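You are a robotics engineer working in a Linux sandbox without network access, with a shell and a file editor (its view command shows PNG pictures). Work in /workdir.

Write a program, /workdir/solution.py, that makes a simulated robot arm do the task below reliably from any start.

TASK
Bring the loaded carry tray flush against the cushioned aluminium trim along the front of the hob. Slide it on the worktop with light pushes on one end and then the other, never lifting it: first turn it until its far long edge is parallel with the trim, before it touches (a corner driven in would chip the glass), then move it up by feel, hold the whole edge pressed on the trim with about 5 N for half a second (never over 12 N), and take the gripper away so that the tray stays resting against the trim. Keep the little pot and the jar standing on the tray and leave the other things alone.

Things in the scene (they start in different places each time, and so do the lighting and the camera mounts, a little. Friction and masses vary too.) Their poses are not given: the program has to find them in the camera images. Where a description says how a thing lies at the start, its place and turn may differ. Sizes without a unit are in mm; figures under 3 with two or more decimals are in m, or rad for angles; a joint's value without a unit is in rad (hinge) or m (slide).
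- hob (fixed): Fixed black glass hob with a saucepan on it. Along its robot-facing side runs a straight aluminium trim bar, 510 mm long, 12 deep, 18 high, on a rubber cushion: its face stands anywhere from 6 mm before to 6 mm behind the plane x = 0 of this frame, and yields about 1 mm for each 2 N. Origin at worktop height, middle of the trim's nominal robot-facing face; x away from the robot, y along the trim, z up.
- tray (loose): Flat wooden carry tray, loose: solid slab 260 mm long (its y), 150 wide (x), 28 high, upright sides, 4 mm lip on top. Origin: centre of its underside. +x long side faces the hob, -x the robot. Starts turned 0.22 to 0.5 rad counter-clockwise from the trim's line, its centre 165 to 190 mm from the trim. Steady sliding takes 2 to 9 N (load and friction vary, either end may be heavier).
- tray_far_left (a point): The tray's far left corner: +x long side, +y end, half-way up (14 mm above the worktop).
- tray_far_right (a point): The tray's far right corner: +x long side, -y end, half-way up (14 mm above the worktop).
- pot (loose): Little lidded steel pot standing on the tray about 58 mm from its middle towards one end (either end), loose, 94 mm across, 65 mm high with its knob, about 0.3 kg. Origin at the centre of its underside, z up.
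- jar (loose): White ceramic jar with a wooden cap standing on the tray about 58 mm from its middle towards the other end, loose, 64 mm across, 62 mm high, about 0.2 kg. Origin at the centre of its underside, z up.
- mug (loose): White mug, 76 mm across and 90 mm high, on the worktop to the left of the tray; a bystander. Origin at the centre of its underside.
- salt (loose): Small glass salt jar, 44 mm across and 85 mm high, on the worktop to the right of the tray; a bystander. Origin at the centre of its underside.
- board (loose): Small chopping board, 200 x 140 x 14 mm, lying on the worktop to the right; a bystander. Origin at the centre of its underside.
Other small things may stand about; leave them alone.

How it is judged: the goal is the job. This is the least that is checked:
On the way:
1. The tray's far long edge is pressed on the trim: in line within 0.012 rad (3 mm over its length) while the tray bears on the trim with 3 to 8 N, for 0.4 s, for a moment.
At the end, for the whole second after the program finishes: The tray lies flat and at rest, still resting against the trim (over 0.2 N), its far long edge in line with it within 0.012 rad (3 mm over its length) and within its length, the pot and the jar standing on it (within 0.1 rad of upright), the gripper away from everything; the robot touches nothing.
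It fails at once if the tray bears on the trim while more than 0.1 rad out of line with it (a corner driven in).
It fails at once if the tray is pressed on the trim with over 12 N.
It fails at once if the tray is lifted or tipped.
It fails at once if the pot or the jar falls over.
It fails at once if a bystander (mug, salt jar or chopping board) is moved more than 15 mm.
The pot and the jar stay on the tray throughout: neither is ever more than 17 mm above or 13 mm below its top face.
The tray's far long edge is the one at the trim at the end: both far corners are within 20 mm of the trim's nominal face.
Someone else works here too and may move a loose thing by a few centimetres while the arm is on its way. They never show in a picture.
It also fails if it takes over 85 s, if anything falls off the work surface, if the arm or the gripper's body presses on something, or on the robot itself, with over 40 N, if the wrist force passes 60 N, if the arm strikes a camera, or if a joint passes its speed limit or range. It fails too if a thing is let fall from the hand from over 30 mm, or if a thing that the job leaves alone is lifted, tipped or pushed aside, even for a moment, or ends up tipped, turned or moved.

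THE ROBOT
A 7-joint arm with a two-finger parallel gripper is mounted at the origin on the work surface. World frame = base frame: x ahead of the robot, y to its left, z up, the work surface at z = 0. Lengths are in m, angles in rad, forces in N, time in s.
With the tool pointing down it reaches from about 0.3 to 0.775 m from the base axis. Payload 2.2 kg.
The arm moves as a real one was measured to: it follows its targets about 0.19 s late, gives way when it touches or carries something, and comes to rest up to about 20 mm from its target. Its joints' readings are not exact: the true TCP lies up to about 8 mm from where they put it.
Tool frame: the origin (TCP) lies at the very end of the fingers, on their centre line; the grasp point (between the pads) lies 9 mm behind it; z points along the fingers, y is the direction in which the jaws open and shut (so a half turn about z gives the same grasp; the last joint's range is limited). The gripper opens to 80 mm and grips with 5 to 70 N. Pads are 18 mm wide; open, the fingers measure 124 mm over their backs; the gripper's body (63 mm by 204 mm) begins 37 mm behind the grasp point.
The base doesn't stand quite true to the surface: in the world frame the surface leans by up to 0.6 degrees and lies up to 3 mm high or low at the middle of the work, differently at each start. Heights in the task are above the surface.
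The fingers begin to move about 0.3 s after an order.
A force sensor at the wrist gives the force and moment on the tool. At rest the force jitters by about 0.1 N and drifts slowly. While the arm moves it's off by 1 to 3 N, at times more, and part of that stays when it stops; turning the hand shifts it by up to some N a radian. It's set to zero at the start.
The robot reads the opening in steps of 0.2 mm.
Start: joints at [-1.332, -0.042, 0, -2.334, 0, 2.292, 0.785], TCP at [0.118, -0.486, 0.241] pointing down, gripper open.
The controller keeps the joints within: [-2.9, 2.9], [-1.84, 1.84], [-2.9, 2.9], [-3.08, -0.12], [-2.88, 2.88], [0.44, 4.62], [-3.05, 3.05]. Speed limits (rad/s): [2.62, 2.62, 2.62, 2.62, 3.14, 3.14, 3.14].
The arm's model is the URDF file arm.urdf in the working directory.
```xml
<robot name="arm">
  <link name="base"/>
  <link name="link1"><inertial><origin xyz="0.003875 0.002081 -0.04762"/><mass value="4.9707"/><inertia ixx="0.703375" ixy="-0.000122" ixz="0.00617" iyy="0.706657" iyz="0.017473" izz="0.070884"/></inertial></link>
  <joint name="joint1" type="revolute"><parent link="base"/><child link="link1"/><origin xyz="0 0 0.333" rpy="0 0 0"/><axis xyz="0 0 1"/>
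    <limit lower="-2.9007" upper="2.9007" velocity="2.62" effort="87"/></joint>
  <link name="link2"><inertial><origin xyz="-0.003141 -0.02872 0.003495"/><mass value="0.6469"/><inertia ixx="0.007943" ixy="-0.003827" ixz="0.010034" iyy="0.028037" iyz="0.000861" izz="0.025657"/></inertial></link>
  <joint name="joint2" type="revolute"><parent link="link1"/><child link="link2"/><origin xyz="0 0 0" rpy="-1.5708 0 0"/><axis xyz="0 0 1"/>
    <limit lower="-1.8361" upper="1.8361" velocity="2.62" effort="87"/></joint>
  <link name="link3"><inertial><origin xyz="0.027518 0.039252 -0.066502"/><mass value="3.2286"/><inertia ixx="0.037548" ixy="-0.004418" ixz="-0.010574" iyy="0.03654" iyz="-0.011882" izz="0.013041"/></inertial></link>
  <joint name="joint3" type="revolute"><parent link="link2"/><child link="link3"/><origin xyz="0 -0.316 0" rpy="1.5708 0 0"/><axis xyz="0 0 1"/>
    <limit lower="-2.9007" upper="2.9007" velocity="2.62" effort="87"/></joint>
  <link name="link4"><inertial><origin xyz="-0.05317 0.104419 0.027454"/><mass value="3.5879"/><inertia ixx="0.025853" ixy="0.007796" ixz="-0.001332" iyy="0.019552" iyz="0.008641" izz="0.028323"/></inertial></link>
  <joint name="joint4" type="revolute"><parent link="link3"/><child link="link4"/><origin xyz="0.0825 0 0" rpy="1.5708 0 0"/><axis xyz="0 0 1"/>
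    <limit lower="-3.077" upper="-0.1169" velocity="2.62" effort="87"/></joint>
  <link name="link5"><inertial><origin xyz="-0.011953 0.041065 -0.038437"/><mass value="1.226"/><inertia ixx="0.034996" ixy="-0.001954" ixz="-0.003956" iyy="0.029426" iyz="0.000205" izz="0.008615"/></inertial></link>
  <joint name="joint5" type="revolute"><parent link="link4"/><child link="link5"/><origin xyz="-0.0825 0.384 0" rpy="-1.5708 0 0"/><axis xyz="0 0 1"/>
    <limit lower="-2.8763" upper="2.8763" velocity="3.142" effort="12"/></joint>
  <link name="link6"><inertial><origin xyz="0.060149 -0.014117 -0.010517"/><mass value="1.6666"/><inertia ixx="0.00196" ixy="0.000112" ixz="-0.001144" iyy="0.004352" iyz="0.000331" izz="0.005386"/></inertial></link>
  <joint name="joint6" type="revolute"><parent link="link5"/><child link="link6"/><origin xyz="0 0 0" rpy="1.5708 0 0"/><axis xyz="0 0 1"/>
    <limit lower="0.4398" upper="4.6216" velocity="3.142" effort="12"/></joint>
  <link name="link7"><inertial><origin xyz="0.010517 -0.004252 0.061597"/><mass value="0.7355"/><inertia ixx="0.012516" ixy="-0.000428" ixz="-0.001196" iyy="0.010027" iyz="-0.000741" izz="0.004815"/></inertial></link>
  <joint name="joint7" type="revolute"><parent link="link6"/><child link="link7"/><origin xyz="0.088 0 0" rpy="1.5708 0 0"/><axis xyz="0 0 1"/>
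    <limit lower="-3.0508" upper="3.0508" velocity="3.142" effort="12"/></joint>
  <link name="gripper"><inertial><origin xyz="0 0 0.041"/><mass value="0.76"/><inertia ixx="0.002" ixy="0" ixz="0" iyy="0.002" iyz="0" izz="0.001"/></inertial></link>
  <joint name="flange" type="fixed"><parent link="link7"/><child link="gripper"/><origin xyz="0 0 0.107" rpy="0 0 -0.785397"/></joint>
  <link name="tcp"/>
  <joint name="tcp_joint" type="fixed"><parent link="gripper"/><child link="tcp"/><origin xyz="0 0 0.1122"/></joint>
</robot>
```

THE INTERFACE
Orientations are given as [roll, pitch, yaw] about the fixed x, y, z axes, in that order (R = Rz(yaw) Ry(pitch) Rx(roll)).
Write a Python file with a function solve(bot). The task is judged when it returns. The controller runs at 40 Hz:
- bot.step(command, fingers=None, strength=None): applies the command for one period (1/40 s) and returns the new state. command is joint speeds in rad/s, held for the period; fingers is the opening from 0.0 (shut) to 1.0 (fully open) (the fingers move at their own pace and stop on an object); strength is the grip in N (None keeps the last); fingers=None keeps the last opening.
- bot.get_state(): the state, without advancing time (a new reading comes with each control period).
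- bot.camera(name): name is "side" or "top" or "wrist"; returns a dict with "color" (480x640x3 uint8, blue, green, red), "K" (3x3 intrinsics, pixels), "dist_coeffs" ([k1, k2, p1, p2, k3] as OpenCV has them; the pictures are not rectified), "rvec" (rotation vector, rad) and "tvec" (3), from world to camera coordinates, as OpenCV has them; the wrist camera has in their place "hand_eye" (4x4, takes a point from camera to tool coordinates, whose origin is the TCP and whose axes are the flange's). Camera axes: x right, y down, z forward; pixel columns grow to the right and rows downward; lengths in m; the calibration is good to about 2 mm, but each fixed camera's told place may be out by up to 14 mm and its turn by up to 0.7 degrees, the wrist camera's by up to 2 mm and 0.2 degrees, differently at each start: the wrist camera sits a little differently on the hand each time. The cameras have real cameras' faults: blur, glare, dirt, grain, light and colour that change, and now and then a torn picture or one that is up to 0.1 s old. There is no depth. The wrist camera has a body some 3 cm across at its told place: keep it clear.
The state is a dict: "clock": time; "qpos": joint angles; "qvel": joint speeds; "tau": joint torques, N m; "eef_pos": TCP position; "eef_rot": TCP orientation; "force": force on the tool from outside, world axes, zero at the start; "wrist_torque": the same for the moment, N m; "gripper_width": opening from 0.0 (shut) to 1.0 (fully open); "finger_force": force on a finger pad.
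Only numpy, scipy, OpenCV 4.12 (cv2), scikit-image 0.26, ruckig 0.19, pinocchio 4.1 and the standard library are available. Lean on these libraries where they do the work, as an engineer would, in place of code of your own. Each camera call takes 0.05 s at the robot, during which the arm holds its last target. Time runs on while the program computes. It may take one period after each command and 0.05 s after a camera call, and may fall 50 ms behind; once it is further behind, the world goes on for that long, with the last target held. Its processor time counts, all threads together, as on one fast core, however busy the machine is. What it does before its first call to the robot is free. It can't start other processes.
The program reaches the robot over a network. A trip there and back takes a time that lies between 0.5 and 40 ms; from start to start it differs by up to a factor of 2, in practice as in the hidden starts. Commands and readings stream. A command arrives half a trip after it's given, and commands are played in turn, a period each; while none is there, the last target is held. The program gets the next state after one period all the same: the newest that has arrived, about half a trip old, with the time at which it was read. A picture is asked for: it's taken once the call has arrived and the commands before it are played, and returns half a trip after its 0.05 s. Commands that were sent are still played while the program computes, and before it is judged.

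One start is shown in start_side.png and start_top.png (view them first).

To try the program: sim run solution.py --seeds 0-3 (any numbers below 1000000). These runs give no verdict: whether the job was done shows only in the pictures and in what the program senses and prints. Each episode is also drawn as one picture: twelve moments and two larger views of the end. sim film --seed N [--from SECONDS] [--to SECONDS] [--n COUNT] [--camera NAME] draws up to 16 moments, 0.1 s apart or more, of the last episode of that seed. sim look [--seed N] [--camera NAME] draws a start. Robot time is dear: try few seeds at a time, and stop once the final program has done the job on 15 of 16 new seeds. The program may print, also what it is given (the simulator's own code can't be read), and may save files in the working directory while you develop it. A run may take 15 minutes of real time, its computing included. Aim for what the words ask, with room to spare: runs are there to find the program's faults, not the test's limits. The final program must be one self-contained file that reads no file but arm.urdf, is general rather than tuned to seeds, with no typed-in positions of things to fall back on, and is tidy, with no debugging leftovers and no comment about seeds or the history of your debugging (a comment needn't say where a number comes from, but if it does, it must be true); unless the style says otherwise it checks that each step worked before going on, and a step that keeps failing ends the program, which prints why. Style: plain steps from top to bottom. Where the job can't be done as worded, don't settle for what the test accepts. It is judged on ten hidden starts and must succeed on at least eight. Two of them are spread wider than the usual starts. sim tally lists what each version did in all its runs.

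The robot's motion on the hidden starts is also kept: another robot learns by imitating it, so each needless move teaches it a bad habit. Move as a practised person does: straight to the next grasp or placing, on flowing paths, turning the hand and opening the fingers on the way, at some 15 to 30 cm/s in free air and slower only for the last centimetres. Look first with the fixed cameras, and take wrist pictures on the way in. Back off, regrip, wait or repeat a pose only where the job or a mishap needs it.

View /workdir/start_side.png

View /workdir/start_top.png

```bash
cd /workdir; ls -la; sim --help; sim run --help; sim look --help; nproc
```

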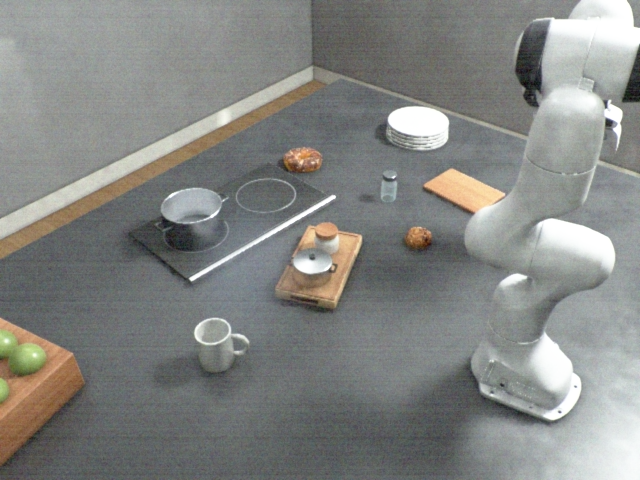

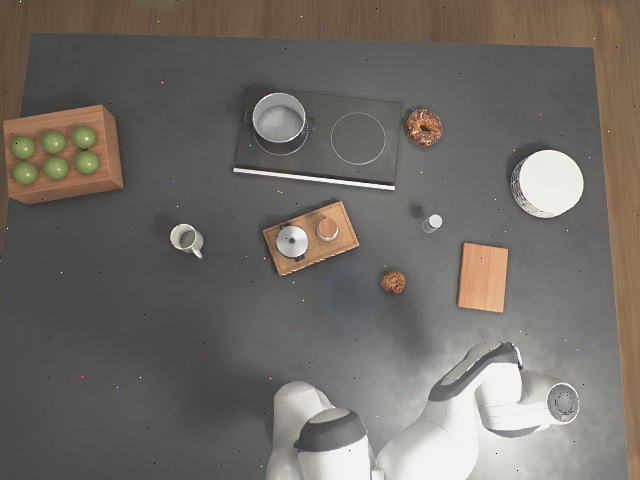

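```text
total 848
drwxr-xr-x  3 agent agent   4096 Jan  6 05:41 .
drwxr-xr-x 23 root  root    4096 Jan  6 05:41 ..
-rw-r--r--  1 agent agent   3568 Jan  1  1970 arm.urdf
drwxr-xr-x  2 agent agent   4096 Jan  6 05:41 pics
-rw-r--r--  1 agent agent 487129 Jan  1  1970 start_side.png
-rw-r--r--  1 agent agent 362987 Jan  1  1970 start_top.png
usage: sim [-h] {run,look,film,tally} ...

positional arguments:
  {run,look,film,tally}

options:
  -h, --help            show this help message and exit
usage: sim run [-h] [--seeds SEEDS] [--film] program

positional arguments:
  program

options:
  -h, --help     show this help message and exit
  --seeds SEEDS
  --film
usage: sim look [-h] [--seed SEED] [--camera CAMERA]

options:
  -h, --help       show this help message and exit
  --seed SEED
  --camera CAMERA
4
```

```bash
cd /workdir; mkdir -p data; cat > cap.py <<'E'
import pickle, os, numpy as np, glob
def solve(bot):
    d={'state':bot.get_state()}
    for n in ['top','side','wrist']:
        d[n]=[bot.camera(n) for _ in range(3)]
    tag='%06d'%(int(abs(d['top'][0]['tvec'][0])*1e9)%1000000)
    pickle.dump(d,open(f'data/cap_{tag}.pkl','wb'))
    print(tag,d['state'])
    for n in ['top','side','wrist']:
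        print(n,{k:np.round(v,4).tolist() for k,v in d[n][0].items() if k!='color'})
E
sim run cap.py --seeds 0-1; ls data pics; sim look --seed 2; sim tally
```

```text
seed 0: ran (1.85 s)
  peaks (forces smoothed over 0.04 s; joint_speed as a share of its limit): {'wrist_N': 0.07, 'joint_speed': 0.0}
  printed:
    807032 {'clock': 0.0, 'qpos': array([-1.33212654e+00, -3.36239594e-02,  1.50785497e-04, -2.33357380e+00,
           -1.90660045e-07,  2.29254119e+00,  7.85450267e-01]), 'qvel': array([-0.00300531, -0.00113762, -0.00266081,  0.00041882,  0.00189093,
            0.0043522 , -0.00011982]), 'tau': array([-8.16183908e-02, -2.77217280e+01, -5.00588295e-02,  2.13990342e+01,
            4.62008041e-01,  2.50607277e+00, -6.78272715e-03]), 'eef_pos': array([ 0.11816721, -0.48535438,  0.23743671]), 'eef_rot': array([ 3.14158705,  0.00740865, -1.33202902]), 'force': array([0., 0., 0.]), 'wrist_torque': array([-0.0034691 , -0.00224394, -0.00521807]), 'finger_force': 0.0, 'gripper_width': 0.9985714285714286}
    top {'K': [[463.7067, 0.0, 321.42], [0.0, 463.8733, 239.5933], [0.0, 0.0, 1.0]], 'dist_coeffs': [0.0087, -0.0566, -0.0004, 0.0001, 0.0376], 'rvec': [2.117, -2.1456, 0.1765], 'tvec': [-0.0278, 0.5027, 1.3315]}
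    side {'K': [[614.5333, 0.0, 326.0333], [0.0, 614.5333, 254.4333], [0.0, 0.0, 1.0]], 'dist_coeffs': [-0.0057, 0.0, 0.0, 0.0, 0.0], 'rvec': [0.9194, -2.4553, 1.1412], 'tvec': [0.3544, 0.2533, 1.3043]}
    wrist {'K': [[432.4, 0.0, 320.5], [0.0, 432.2, 239.9], [0.0, 0.0, 1.0]], 'dist_coeffs': [-0.028, 0.0185, 0.0, 0.0, 0.0], 'hand_eye': [[0.0013, -0.9415, -0.3369, 0.0738], [1.0, 0.0017, -0.001, 0.0047], [0.0015, -0.3369, 0.9415, -0.0918], [0.0, 0.0, 0.0, 1.0]]}
seed 1: ran (1.82 s)
  peaks (forces smoothed over 0.04 s; joint_speed as a share of its limit): {'wrist_N': 0.08, 'joint_speed': 0.0}
  printed:
    296298 {'clock': 0.0, 'qpos': array([-1.33209433e+00, -3.36061336e-02,  1.05964535e-04, -2.33360769e+00,
            8.97523250e-06,  2.29262395e+00,  7.85386485e-01]), 'qvel': array([-0.00256043,  0.00012747,  0.00296485,  0.00261446,  0.00142475,
            0.00222467,  0.00158331]), 'tau': array([ 1.81342970e-01, -2.77564295e+01,  2.36469070e-01,  2.14171809e+01,
            5.03573622e-01,  2.51853138e+00, -7.59639001e-03]), 'eef_pos': array([ 0.11816277, -0.48535798,  0.23742046]), 'eef_rot': array([-3.14158944,  0.00737761, -1.33198386]), 'force': array([0., 0., 0.]), 'wrist_torque': array([ 0.00514925, -0.01178124,  0.0034856 ]), 'finger_force': 0.0, 'gripper_width': 0.9985714285714286}
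    top {'K': [[463.7067, 0.0, 321.42], [0.0, 463.8733, 239.5933], [0.0, 0.0, 1.0]], 'dist_coeffs': [0.0087, -0.0566, -0.0004, 0.0001, 0.0376], 'rvec': [2.1078, -2.1515, 0.1717], 'tvec': [0.0023, 0.4884, 1.3481]}
    side {'K': [[614.5333, 0.0, 326.0333], [0.0, 614.5333, 254.4333], [0.0, 0.0, 1.0]], 'dist_coeffs': [-0.0057, 0.0, 0.0, 0.0, 0.0], 'rvec': [0.8676, -2.4716, 1.1374], 'tvec': [0.3664, 0.2433, 1.3249]}
    wrist {'K': [[432.4, 0.0, 320.5], [0.0, 432.2, 239.9], [0.0, 0.0, 1.0]], 'dist_coeffs': [-0.028, 0.0185, 0.0, 0.0, 0.0], 'hand_eye': [[0.0013, -0.9415, -0.3369, 0.0738], [1.0, 0.0017, -0.001, 0.0047], [0.0015, -0.3369, 0.9415, -0.0918], [0.0, 0.0, 0.0, 1.0]]}
2 run
data:
cap_296298.pkl
cap_807032.pkl

pics:
picture: /workdir/pics/look_1.png
version 1, cap.py: 2 runs, on seeds 0-1; peak wrist force 0 N, highest fall 0 mm, largest shift of a thing to be left alone 0 mm
The program as it stands hasn't run.
```

```bash
cd /workdir; sim run cap.py --seeds 2-11 | grep -E "^seed|clock" | cut -c1-40; cat > mont.py <<'E'
import pickle,glob,cv2,numpy as np,os
fs=sorted(glob.glob('data/cap_*.pkl'),key=os.path.getmtime)
print(fs)
for n in ['top','side']:
    ims=[pickle.load(open(f,'rb'))[n][0]['color'] for f in fs]
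    cv2.imwrite(f'pics/m_{n}.png',np.vstack([np.hstack(ims[i:i+3]) for i in range(0,12,3)]))
cv2.imwrite('pics/w.png',pickle.load(open(fs[0],'rb'))['wrist'][0]['color'])
E
python3 mont.py
```

View /workdir/pics/m_top.png

View /workdir/pics/m_side.png

View /workdir/pics/w.png

```text
seed 2: ran (1.85 s)
    788203 {'clock': 0.0, 'qpos': array(
seed 3: ran (1.85 s)
    369734 {'clock': 0.0, 'qpos': array(
seed 4: ran (1.86 s)
    649181 {'clock': 0.0, 'qpos': array(
seed 5: ran (1.88 s)
    156304 {'clock': 0.0, 'qpos': array(
seed 6: ran (1.87 s)
    447290 {'clock': 0.0, 'qpos': array(
seed 7: ran (1.87 s)
    426416 {'clock': 0.0, 'qpos': array(
seed 8: ran (1.87 s)
    952177 {'clock': 0.0, 'qpos': array(
seed 9: ran (1.84 s)
    483781 {'clock': 0.0, 'qpos': array(
seed 10: ran (1.83 s)
    385076 {'clock': 0.0, 'qpos': array(
seed 11: ran (1.85 s)
    576836 {'clock': 0.0, 'qpos': array(
['data/cap_296298.pkl', 'data/cap_807032.pkl', 'data/cap_788203.pkl', 'data/cap_369734.pkl', 'data/cap_649181.pkl', 'data/cap_156304.pkl', 'data/cap_447290.pkl', 'data/cap_426416.pkl', 'data/cap_952177.pkl', 'data/cap_483781.pkl', 'data/cap_385076.pkl', 'data/cap_576836.pkl']
```

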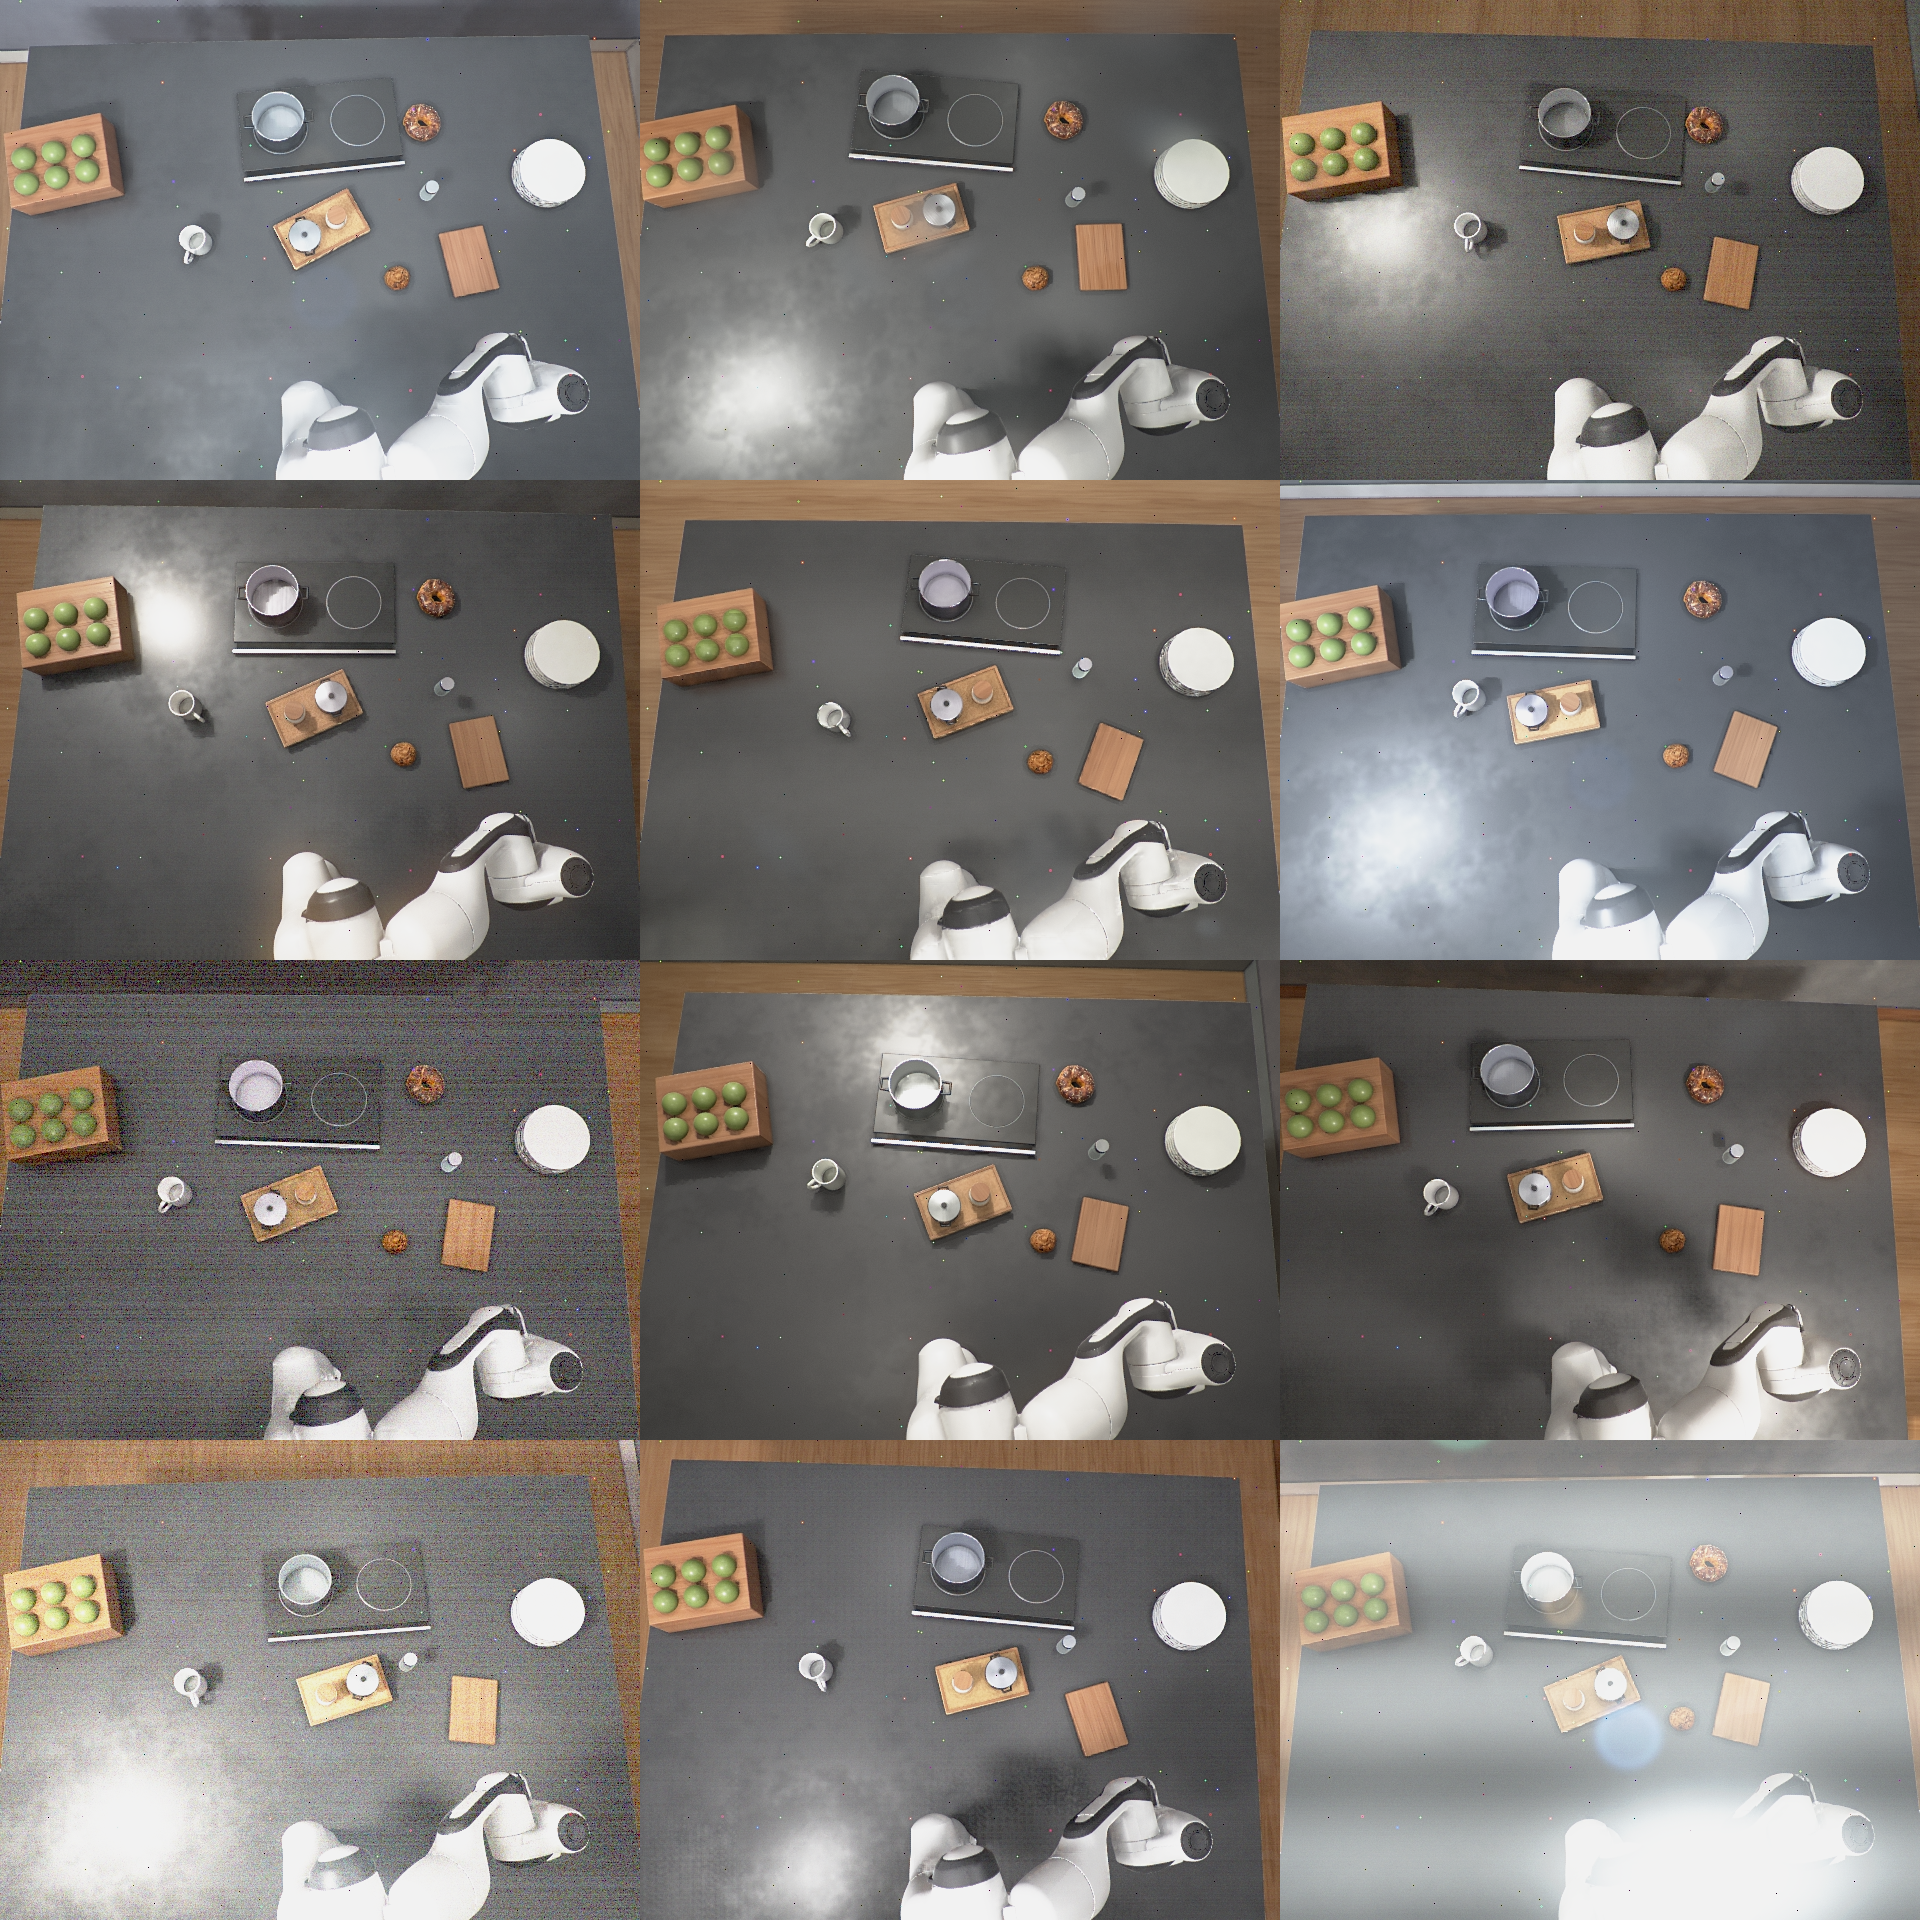

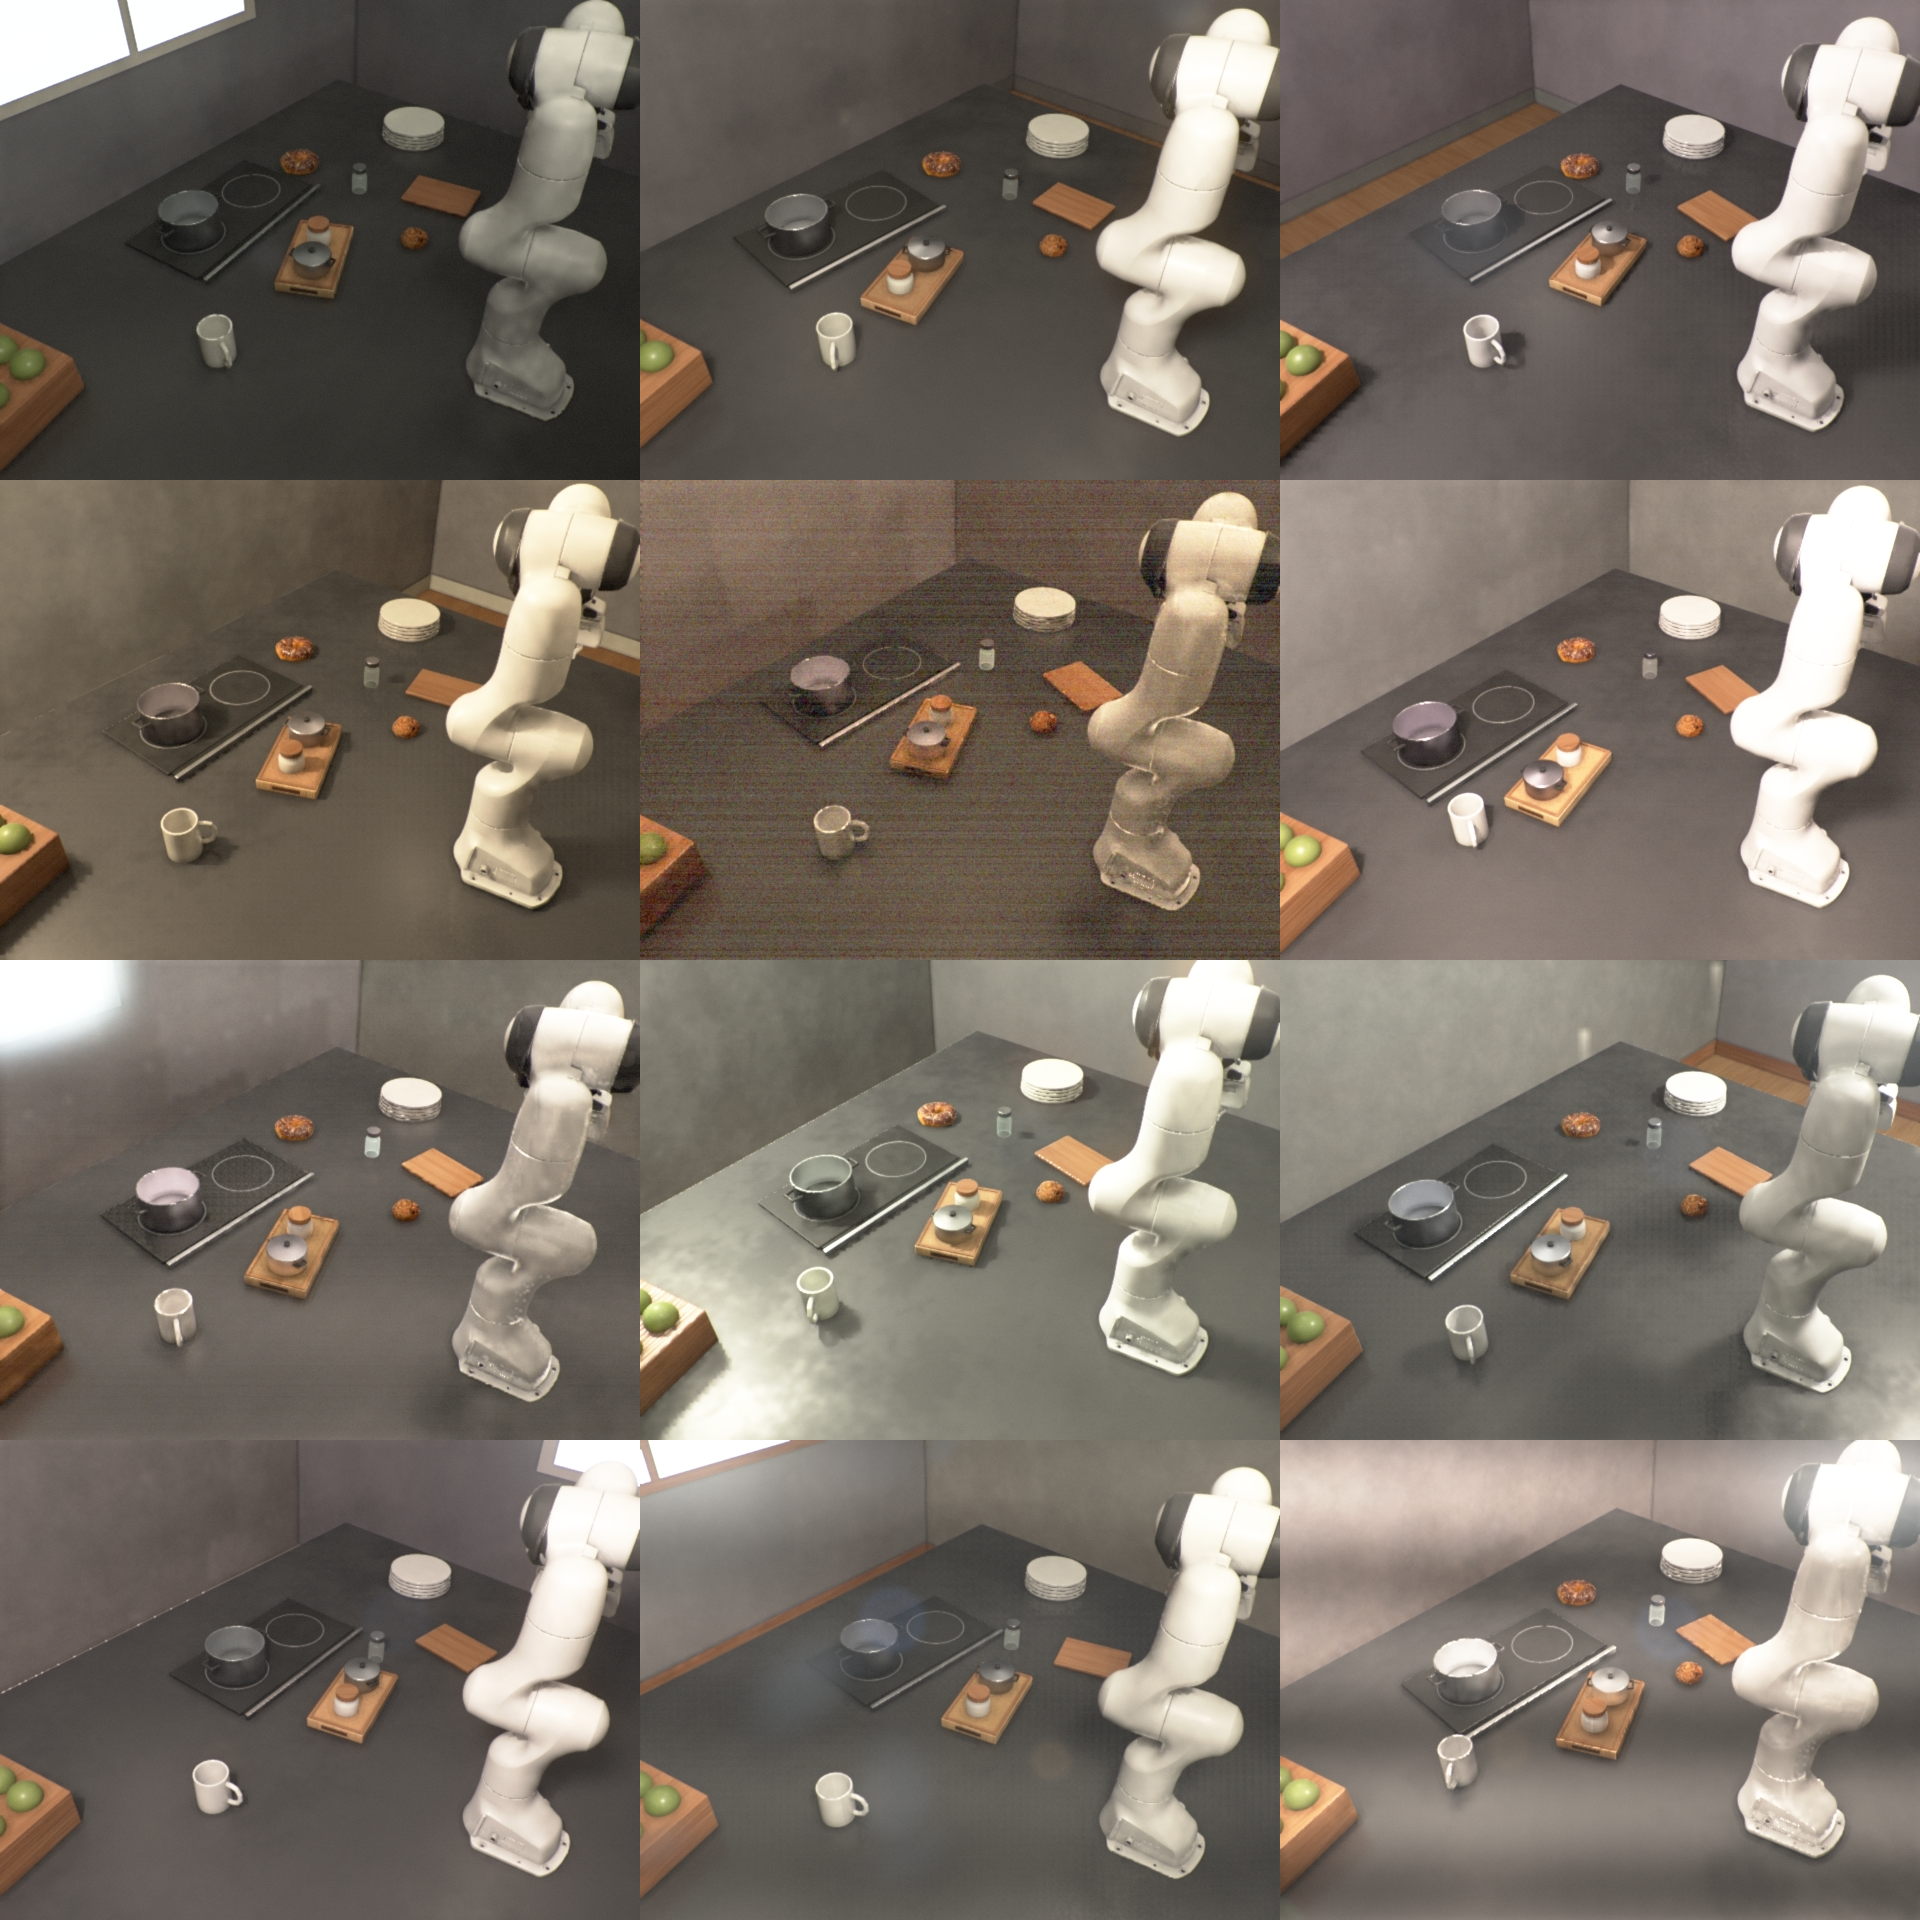

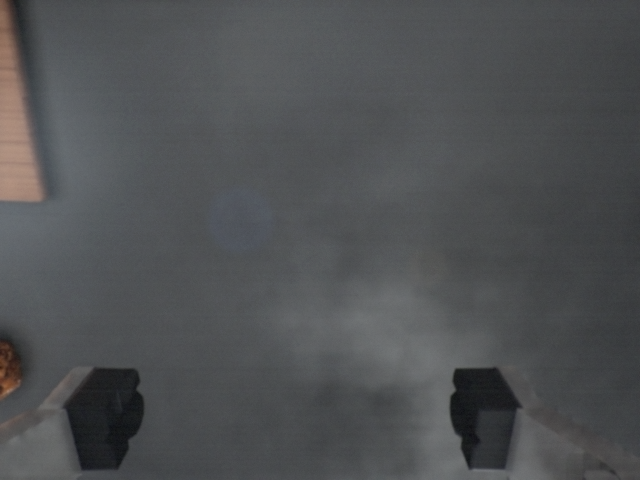

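```bash
cd /workdir; cat > z.py <<'E'
import pickle,glob,cv2,numpy as np,os
fs=sorted(glob.glob('data/cap_*.pkl'),key=os.path.getmtime)
o=[]
for i in [0,3,6,7,9,11]:
    d=pickle.load(open(fs[i],'rb'));c=d['top'][0]
    for n in ['top','side']:
        R=cv2.Rodrigues(np.array(d[n][0]['rvec']))[0];print(n,-R.T@d[n][0]['tvec'])
    X,Y=np.meshgrid(np.arange(.8,.35,-.001),np.arange(.33,-.33,-.001),indexing='ij')
    P=np.stack([X,Y,0*X+.025],-1).reshape(-1,3)
    uv=cv2.projectPoints(P,np.array(c['rvec']),np.array(c['tvec']),np.array(c['K']),np.array(c['dist_coeffs']))[0].reshape(*X.shape,2).astype('f')
    o.append(cv2.remap(c['color'],uv,None,cv2.INTER_CUBIC))
cv2.imwrite('pics/z.png',np.vstack([np.hstack(o[:3]),np.hstack(o[3:])]))
E
python3 z.py
```

View /workdir/pics/z.png

```text
top [ 0.25496626 -0.01620109  1.41088275]
side [-0.25420119  0.8876332   1.04701986]
top [ 0.25973209 -0.0242332   1.41792191]
side [-0.29346592  0.90213108  1.02313023]
top [ 0.29106591 -0.03419349  1.41090415]
side [-0.25828186  0.87980602  1.05496589]
top [ 0.23153655 -0.04195824  1.3952132 ]
side [-0.2879727   0.86520203  1.05640928]
top [ 0.27240648 -0.01075104  1.4183657 ]
side [-0.24397838  0.89639882  1.04701066]
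top [ 0.24451867 -0.02322857  1.41922888]
side [-0.25721892  0.87423733  1.06881221]
```

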